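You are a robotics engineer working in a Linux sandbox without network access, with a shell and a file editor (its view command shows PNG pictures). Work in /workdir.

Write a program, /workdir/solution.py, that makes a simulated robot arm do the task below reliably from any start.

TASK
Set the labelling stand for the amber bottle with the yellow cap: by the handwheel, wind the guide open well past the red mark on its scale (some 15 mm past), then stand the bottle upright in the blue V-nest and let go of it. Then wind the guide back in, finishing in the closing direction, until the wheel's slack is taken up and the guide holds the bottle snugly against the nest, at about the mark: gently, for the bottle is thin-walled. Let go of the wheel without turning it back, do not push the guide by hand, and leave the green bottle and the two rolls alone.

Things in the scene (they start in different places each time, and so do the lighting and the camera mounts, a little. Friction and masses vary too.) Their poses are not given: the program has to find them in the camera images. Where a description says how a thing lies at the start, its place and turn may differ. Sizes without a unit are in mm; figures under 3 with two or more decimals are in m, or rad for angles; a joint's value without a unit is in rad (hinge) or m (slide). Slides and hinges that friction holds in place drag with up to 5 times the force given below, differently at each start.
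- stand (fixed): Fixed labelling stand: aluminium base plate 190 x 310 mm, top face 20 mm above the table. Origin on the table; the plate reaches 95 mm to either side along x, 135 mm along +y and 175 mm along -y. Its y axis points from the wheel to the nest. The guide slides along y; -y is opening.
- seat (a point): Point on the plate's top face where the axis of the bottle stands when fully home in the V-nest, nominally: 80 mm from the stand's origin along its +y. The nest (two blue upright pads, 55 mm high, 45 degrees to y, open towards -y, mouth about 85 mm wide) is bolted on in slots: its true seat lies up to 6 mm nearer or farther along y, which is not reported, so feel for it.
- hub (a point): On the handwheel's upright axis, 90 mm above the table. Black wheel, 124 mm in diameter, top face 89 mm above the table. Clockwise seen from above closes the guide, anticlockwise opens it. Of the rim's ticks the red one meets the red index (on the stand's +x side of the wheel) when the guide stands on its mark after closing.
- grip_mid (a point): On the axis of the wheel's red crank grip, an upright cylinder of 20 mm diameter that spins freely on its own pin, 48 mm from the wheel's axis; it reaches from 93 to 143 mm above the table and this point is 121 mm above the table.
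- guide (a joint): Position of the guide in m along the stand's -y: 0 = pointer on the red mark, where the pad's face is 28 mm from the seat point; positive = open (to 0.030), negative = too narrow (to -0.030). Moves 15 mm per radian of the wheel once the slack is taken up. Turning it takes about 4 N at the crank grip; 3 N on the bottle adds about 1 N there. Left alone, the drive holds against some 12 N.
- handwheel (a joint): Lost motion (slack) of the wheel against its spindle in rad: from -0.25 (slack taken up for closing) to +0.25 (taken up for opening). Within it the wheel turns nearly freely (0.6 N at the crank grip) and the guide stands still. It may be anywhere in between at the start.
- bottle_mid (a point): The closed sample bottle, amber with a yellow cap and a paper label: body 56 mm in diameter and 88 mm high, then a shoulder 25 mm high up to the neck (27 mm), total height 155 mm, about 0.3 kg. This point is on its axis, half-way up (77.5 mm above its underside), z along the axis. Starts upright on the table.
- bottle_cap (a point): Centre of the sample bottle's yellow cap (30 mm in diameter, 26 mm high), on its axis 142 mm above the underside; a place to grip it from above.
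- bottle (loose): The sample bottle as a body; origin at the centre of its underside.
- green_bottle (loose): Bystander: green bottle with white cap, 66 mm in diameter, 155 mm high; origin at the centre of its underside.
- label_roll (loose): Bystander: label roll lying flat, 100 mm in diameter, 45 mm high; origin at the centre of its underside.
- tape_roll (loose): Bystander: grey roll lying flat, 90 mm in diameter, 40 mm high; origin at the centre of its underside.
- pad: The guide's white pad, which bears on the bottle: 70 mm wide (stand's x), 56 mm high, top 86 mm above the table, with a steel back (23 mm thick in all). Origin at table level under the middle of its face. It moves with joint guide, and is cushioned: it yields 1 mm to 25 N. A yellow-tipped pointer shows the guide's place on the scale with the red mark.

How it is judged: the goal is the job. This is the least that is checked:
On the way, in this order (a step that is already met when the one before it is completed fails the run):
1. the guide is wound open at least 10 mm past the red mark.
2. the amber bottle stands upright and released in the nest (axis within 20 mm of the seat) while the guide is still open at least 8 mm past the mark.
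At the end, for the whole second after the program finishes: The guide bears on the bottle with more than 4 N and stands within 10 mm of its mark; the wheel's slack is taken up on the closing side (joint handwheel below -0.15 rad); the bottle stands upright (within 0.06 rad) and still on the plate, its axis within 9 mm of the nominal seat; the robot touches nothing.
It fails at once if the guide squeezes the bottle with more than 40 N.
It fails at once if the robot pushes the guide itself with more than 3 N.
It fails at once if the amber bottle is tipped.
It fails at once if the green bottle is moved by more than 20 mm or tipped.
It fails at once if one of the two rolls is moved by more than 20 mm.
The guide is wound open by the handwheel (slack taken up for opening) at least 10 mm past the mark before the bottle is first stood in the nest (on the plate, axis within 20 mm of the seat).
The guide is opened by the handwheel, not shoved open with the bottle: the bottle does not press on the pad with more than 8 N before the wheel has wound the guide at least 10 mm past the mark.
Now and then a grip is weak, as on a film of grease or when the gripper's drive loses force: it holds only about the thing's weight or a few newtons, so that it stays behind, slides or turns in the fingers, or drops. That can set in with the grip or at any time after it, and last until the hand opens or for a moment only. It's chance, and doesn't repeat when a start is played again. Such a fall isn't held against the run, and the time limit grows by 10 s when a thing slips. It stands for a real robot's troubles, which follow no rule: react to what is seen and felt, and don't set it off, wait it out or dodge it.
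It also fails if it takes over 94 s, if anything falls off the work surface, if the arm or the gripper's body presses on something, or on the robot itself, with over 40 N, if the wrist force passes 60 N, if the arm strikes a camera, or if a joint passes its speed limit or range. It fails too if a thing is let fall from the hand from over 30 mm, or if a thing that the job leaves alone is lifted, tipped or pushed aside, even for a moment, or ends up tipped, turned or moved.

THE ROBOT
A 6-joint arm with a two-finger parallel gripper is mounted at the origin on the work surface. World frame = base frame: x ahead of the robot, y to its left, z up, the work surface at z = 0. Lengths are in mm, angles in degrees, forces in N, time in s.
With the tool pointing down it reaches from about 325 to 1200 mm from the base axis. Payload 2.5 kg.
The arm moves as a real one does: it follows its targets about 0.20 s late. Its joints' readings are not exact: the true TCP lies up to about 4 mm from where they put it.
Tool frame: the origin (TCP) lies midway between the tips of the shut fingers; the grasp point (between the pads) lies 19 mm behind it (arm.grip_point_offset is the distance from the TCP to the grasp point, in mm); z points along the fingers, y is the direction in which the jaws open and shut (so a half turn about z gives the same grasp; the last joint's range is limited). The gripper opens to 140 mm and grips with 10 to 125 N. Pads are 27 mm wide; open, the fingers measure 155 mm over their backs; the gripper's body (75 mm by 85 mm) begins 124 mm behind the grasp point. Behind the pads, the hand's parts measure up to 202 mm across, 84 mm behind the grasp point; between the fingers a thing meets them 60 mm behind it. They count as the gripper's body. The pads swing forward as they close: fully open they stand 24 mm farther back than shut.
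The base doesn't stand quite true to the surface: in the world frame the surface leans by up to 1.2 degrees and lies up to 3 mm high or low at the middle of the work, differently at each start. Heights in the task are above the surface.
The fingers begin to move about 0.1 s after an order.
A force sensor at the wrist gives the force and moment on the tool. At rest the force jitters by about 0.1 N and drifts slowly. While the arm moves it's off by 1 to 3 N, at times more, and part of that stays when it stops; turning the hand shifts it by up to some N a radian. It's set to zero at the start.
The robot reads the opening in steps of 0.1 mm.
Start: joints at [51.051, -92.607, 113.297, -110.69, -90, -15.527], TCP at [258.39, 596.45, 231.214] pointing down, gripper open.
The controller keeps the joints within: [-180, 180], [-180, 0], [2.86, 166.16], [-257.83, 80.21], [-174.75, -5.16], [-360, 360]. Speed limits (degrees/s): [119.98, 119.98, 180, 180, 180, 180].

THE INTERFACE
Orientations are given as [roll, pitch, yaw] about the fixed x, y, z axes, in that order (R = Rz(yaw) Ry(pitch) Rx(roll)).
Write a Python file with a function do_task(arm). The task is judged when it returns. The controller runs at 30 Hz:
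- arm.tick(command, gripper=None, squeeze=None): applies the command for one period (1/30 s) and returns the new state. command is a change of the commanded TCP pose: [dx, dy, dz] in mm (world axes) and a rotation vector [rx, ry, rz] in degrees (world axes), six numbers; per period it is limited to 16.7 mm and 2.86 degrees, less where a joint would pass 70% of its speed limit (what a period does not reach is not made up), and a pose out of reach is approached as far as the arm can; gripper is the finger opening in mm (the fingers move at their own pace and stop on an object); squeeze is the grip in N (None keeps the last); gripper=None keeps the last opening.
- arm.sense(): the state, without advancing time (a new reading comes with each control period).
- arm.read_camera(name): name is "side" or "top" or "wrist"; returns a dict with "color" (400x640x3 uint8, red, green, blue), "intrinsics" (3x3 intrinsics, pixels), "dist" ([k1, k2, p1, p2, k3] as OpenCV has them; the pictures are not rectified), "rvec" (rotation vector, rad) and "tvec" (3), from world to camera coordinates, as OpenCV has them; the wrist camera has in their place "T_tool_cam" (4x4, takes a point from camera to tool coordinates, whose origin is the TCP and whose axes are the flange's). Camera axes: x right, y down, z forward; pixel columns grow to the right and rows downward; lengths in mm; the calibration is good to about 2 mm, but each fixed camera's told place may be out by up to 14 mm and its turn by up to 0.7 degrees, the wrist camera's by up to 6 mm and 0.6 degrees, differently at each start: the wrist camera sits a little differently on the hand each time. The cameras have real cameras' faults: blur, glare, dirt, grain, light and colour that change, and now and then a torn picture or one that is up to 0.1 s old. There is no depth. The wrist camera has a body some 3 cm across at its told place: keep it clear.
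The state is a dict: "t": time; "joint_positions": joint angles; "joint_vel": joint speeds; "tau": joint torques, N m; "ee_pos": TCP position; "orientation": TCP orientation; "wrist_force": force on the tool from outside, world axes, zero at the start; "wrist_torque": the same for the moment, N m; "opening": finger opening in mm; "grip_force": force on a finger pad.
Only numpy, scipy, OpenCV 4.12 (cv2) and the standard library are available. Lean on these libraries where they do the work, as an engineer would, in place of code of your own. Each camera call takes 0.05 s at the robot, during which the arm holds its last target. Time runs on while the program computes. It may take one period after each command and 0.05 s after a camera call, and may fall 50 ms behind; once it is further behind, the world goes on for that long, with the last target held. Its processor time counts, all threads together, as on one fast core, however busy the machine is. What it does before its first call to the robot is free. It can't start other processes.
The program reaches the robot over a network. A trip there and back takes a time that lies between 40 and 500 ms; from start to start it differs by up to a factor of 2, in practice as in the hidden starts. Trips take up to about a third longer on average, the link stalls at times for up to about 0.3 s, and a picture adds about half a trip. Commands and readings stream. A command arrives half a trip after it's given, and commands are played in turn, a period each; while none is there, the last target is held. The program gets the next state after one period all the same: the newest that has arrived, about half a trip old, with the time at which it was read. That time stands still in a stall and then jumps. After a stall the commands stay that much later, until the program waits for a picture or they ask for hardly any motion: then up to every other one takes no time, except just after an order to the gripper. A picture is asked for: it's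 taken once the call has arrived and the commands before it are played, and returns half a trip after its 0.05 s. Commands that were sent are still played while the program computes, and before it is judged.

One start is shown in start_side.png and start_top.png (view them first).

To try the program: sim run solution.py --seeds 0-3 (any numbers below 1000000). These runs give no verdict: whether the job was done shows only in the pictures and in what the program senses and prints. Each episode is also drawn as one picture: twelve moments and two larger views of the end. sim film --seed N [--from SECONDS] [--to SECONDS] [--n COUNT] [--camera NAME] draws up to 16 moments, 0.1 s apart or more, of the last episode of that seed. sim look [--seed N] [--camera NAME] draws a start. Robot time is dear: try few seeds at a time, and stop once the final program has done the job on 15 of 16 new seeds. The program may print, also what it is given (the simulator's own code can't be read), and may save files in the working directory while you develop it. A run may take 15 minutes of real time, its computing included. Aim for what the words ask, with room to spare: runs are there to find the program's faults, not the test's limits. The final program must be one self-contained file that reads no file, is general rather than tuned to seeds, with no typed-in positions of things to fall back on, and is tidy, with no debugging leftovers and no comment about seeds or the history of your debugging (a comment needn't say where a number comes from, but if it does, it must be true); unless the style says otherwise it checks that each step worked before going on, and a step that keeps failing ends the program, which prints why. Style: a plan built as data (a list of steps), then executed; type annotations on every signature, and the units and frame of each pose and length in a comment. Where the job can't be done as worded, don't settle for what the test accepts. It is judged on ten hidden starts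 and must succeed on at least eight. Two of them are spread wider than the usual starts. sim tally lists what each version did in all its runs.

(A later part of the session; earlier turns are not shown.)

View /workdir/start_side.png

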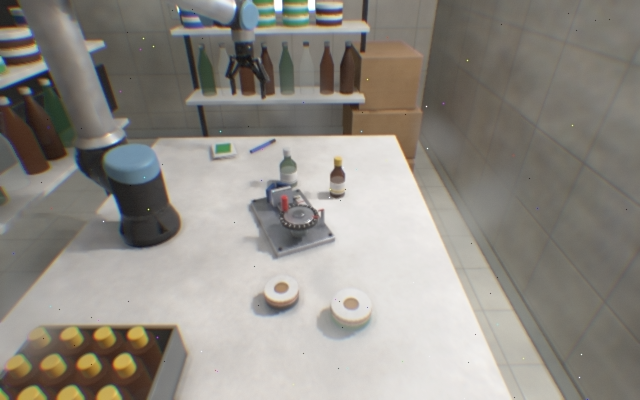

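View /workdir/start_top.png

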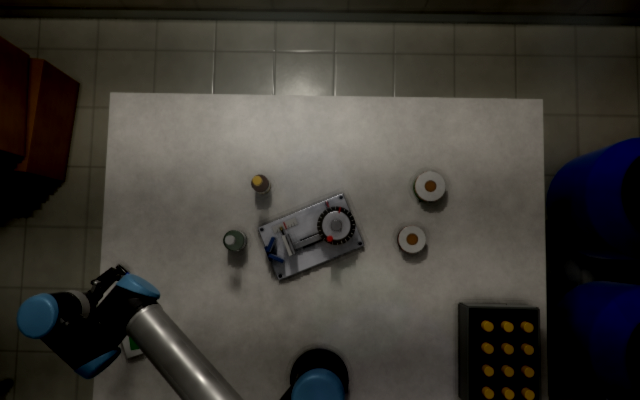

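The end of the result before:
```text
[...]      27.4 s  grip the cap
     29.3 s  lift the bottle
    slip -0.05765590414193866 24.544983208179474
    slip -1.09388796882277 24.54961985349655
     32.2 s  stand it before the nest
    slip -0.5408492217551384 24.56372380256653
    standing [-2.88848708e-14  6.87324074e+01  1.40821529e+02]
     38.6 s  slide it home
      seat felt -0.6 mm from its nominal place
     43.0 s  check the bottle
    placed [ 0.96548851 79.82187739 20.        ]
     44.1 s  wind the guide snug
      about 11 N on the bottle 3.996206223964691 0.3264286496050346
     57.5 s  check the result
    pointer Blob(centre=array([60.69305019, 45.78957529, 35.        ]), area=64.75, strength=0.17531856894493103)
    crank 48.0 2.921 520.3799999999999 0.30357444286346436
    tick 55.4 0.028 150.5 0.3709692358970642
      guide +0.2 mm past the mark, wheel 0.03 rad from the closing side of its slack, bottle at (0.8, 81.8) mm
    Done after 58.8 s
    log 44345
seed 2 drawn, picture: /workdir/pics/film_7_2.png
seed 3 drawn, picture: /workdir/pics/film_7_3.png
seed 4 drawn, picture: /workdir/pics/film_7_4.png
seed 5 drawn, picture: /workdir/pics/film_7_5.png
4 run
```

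```bash
cd /workdir; python3 pl.py 93668 26 35; cp p.png p1.png; python3 pl.py 45436 25 49; cp p.png p2.png; python3 pl.py 64106; python3 -c "
import cv2,numpy as np
a,b=cv2.imread('p1.png'),cv2.imread('p2.png');r=np.r_[0:200,400:1000];cv2.imwrite('p.png',np.vstack([a[r],b[r]]))"
```

View /workdir/p.png

View /workdir/m.png

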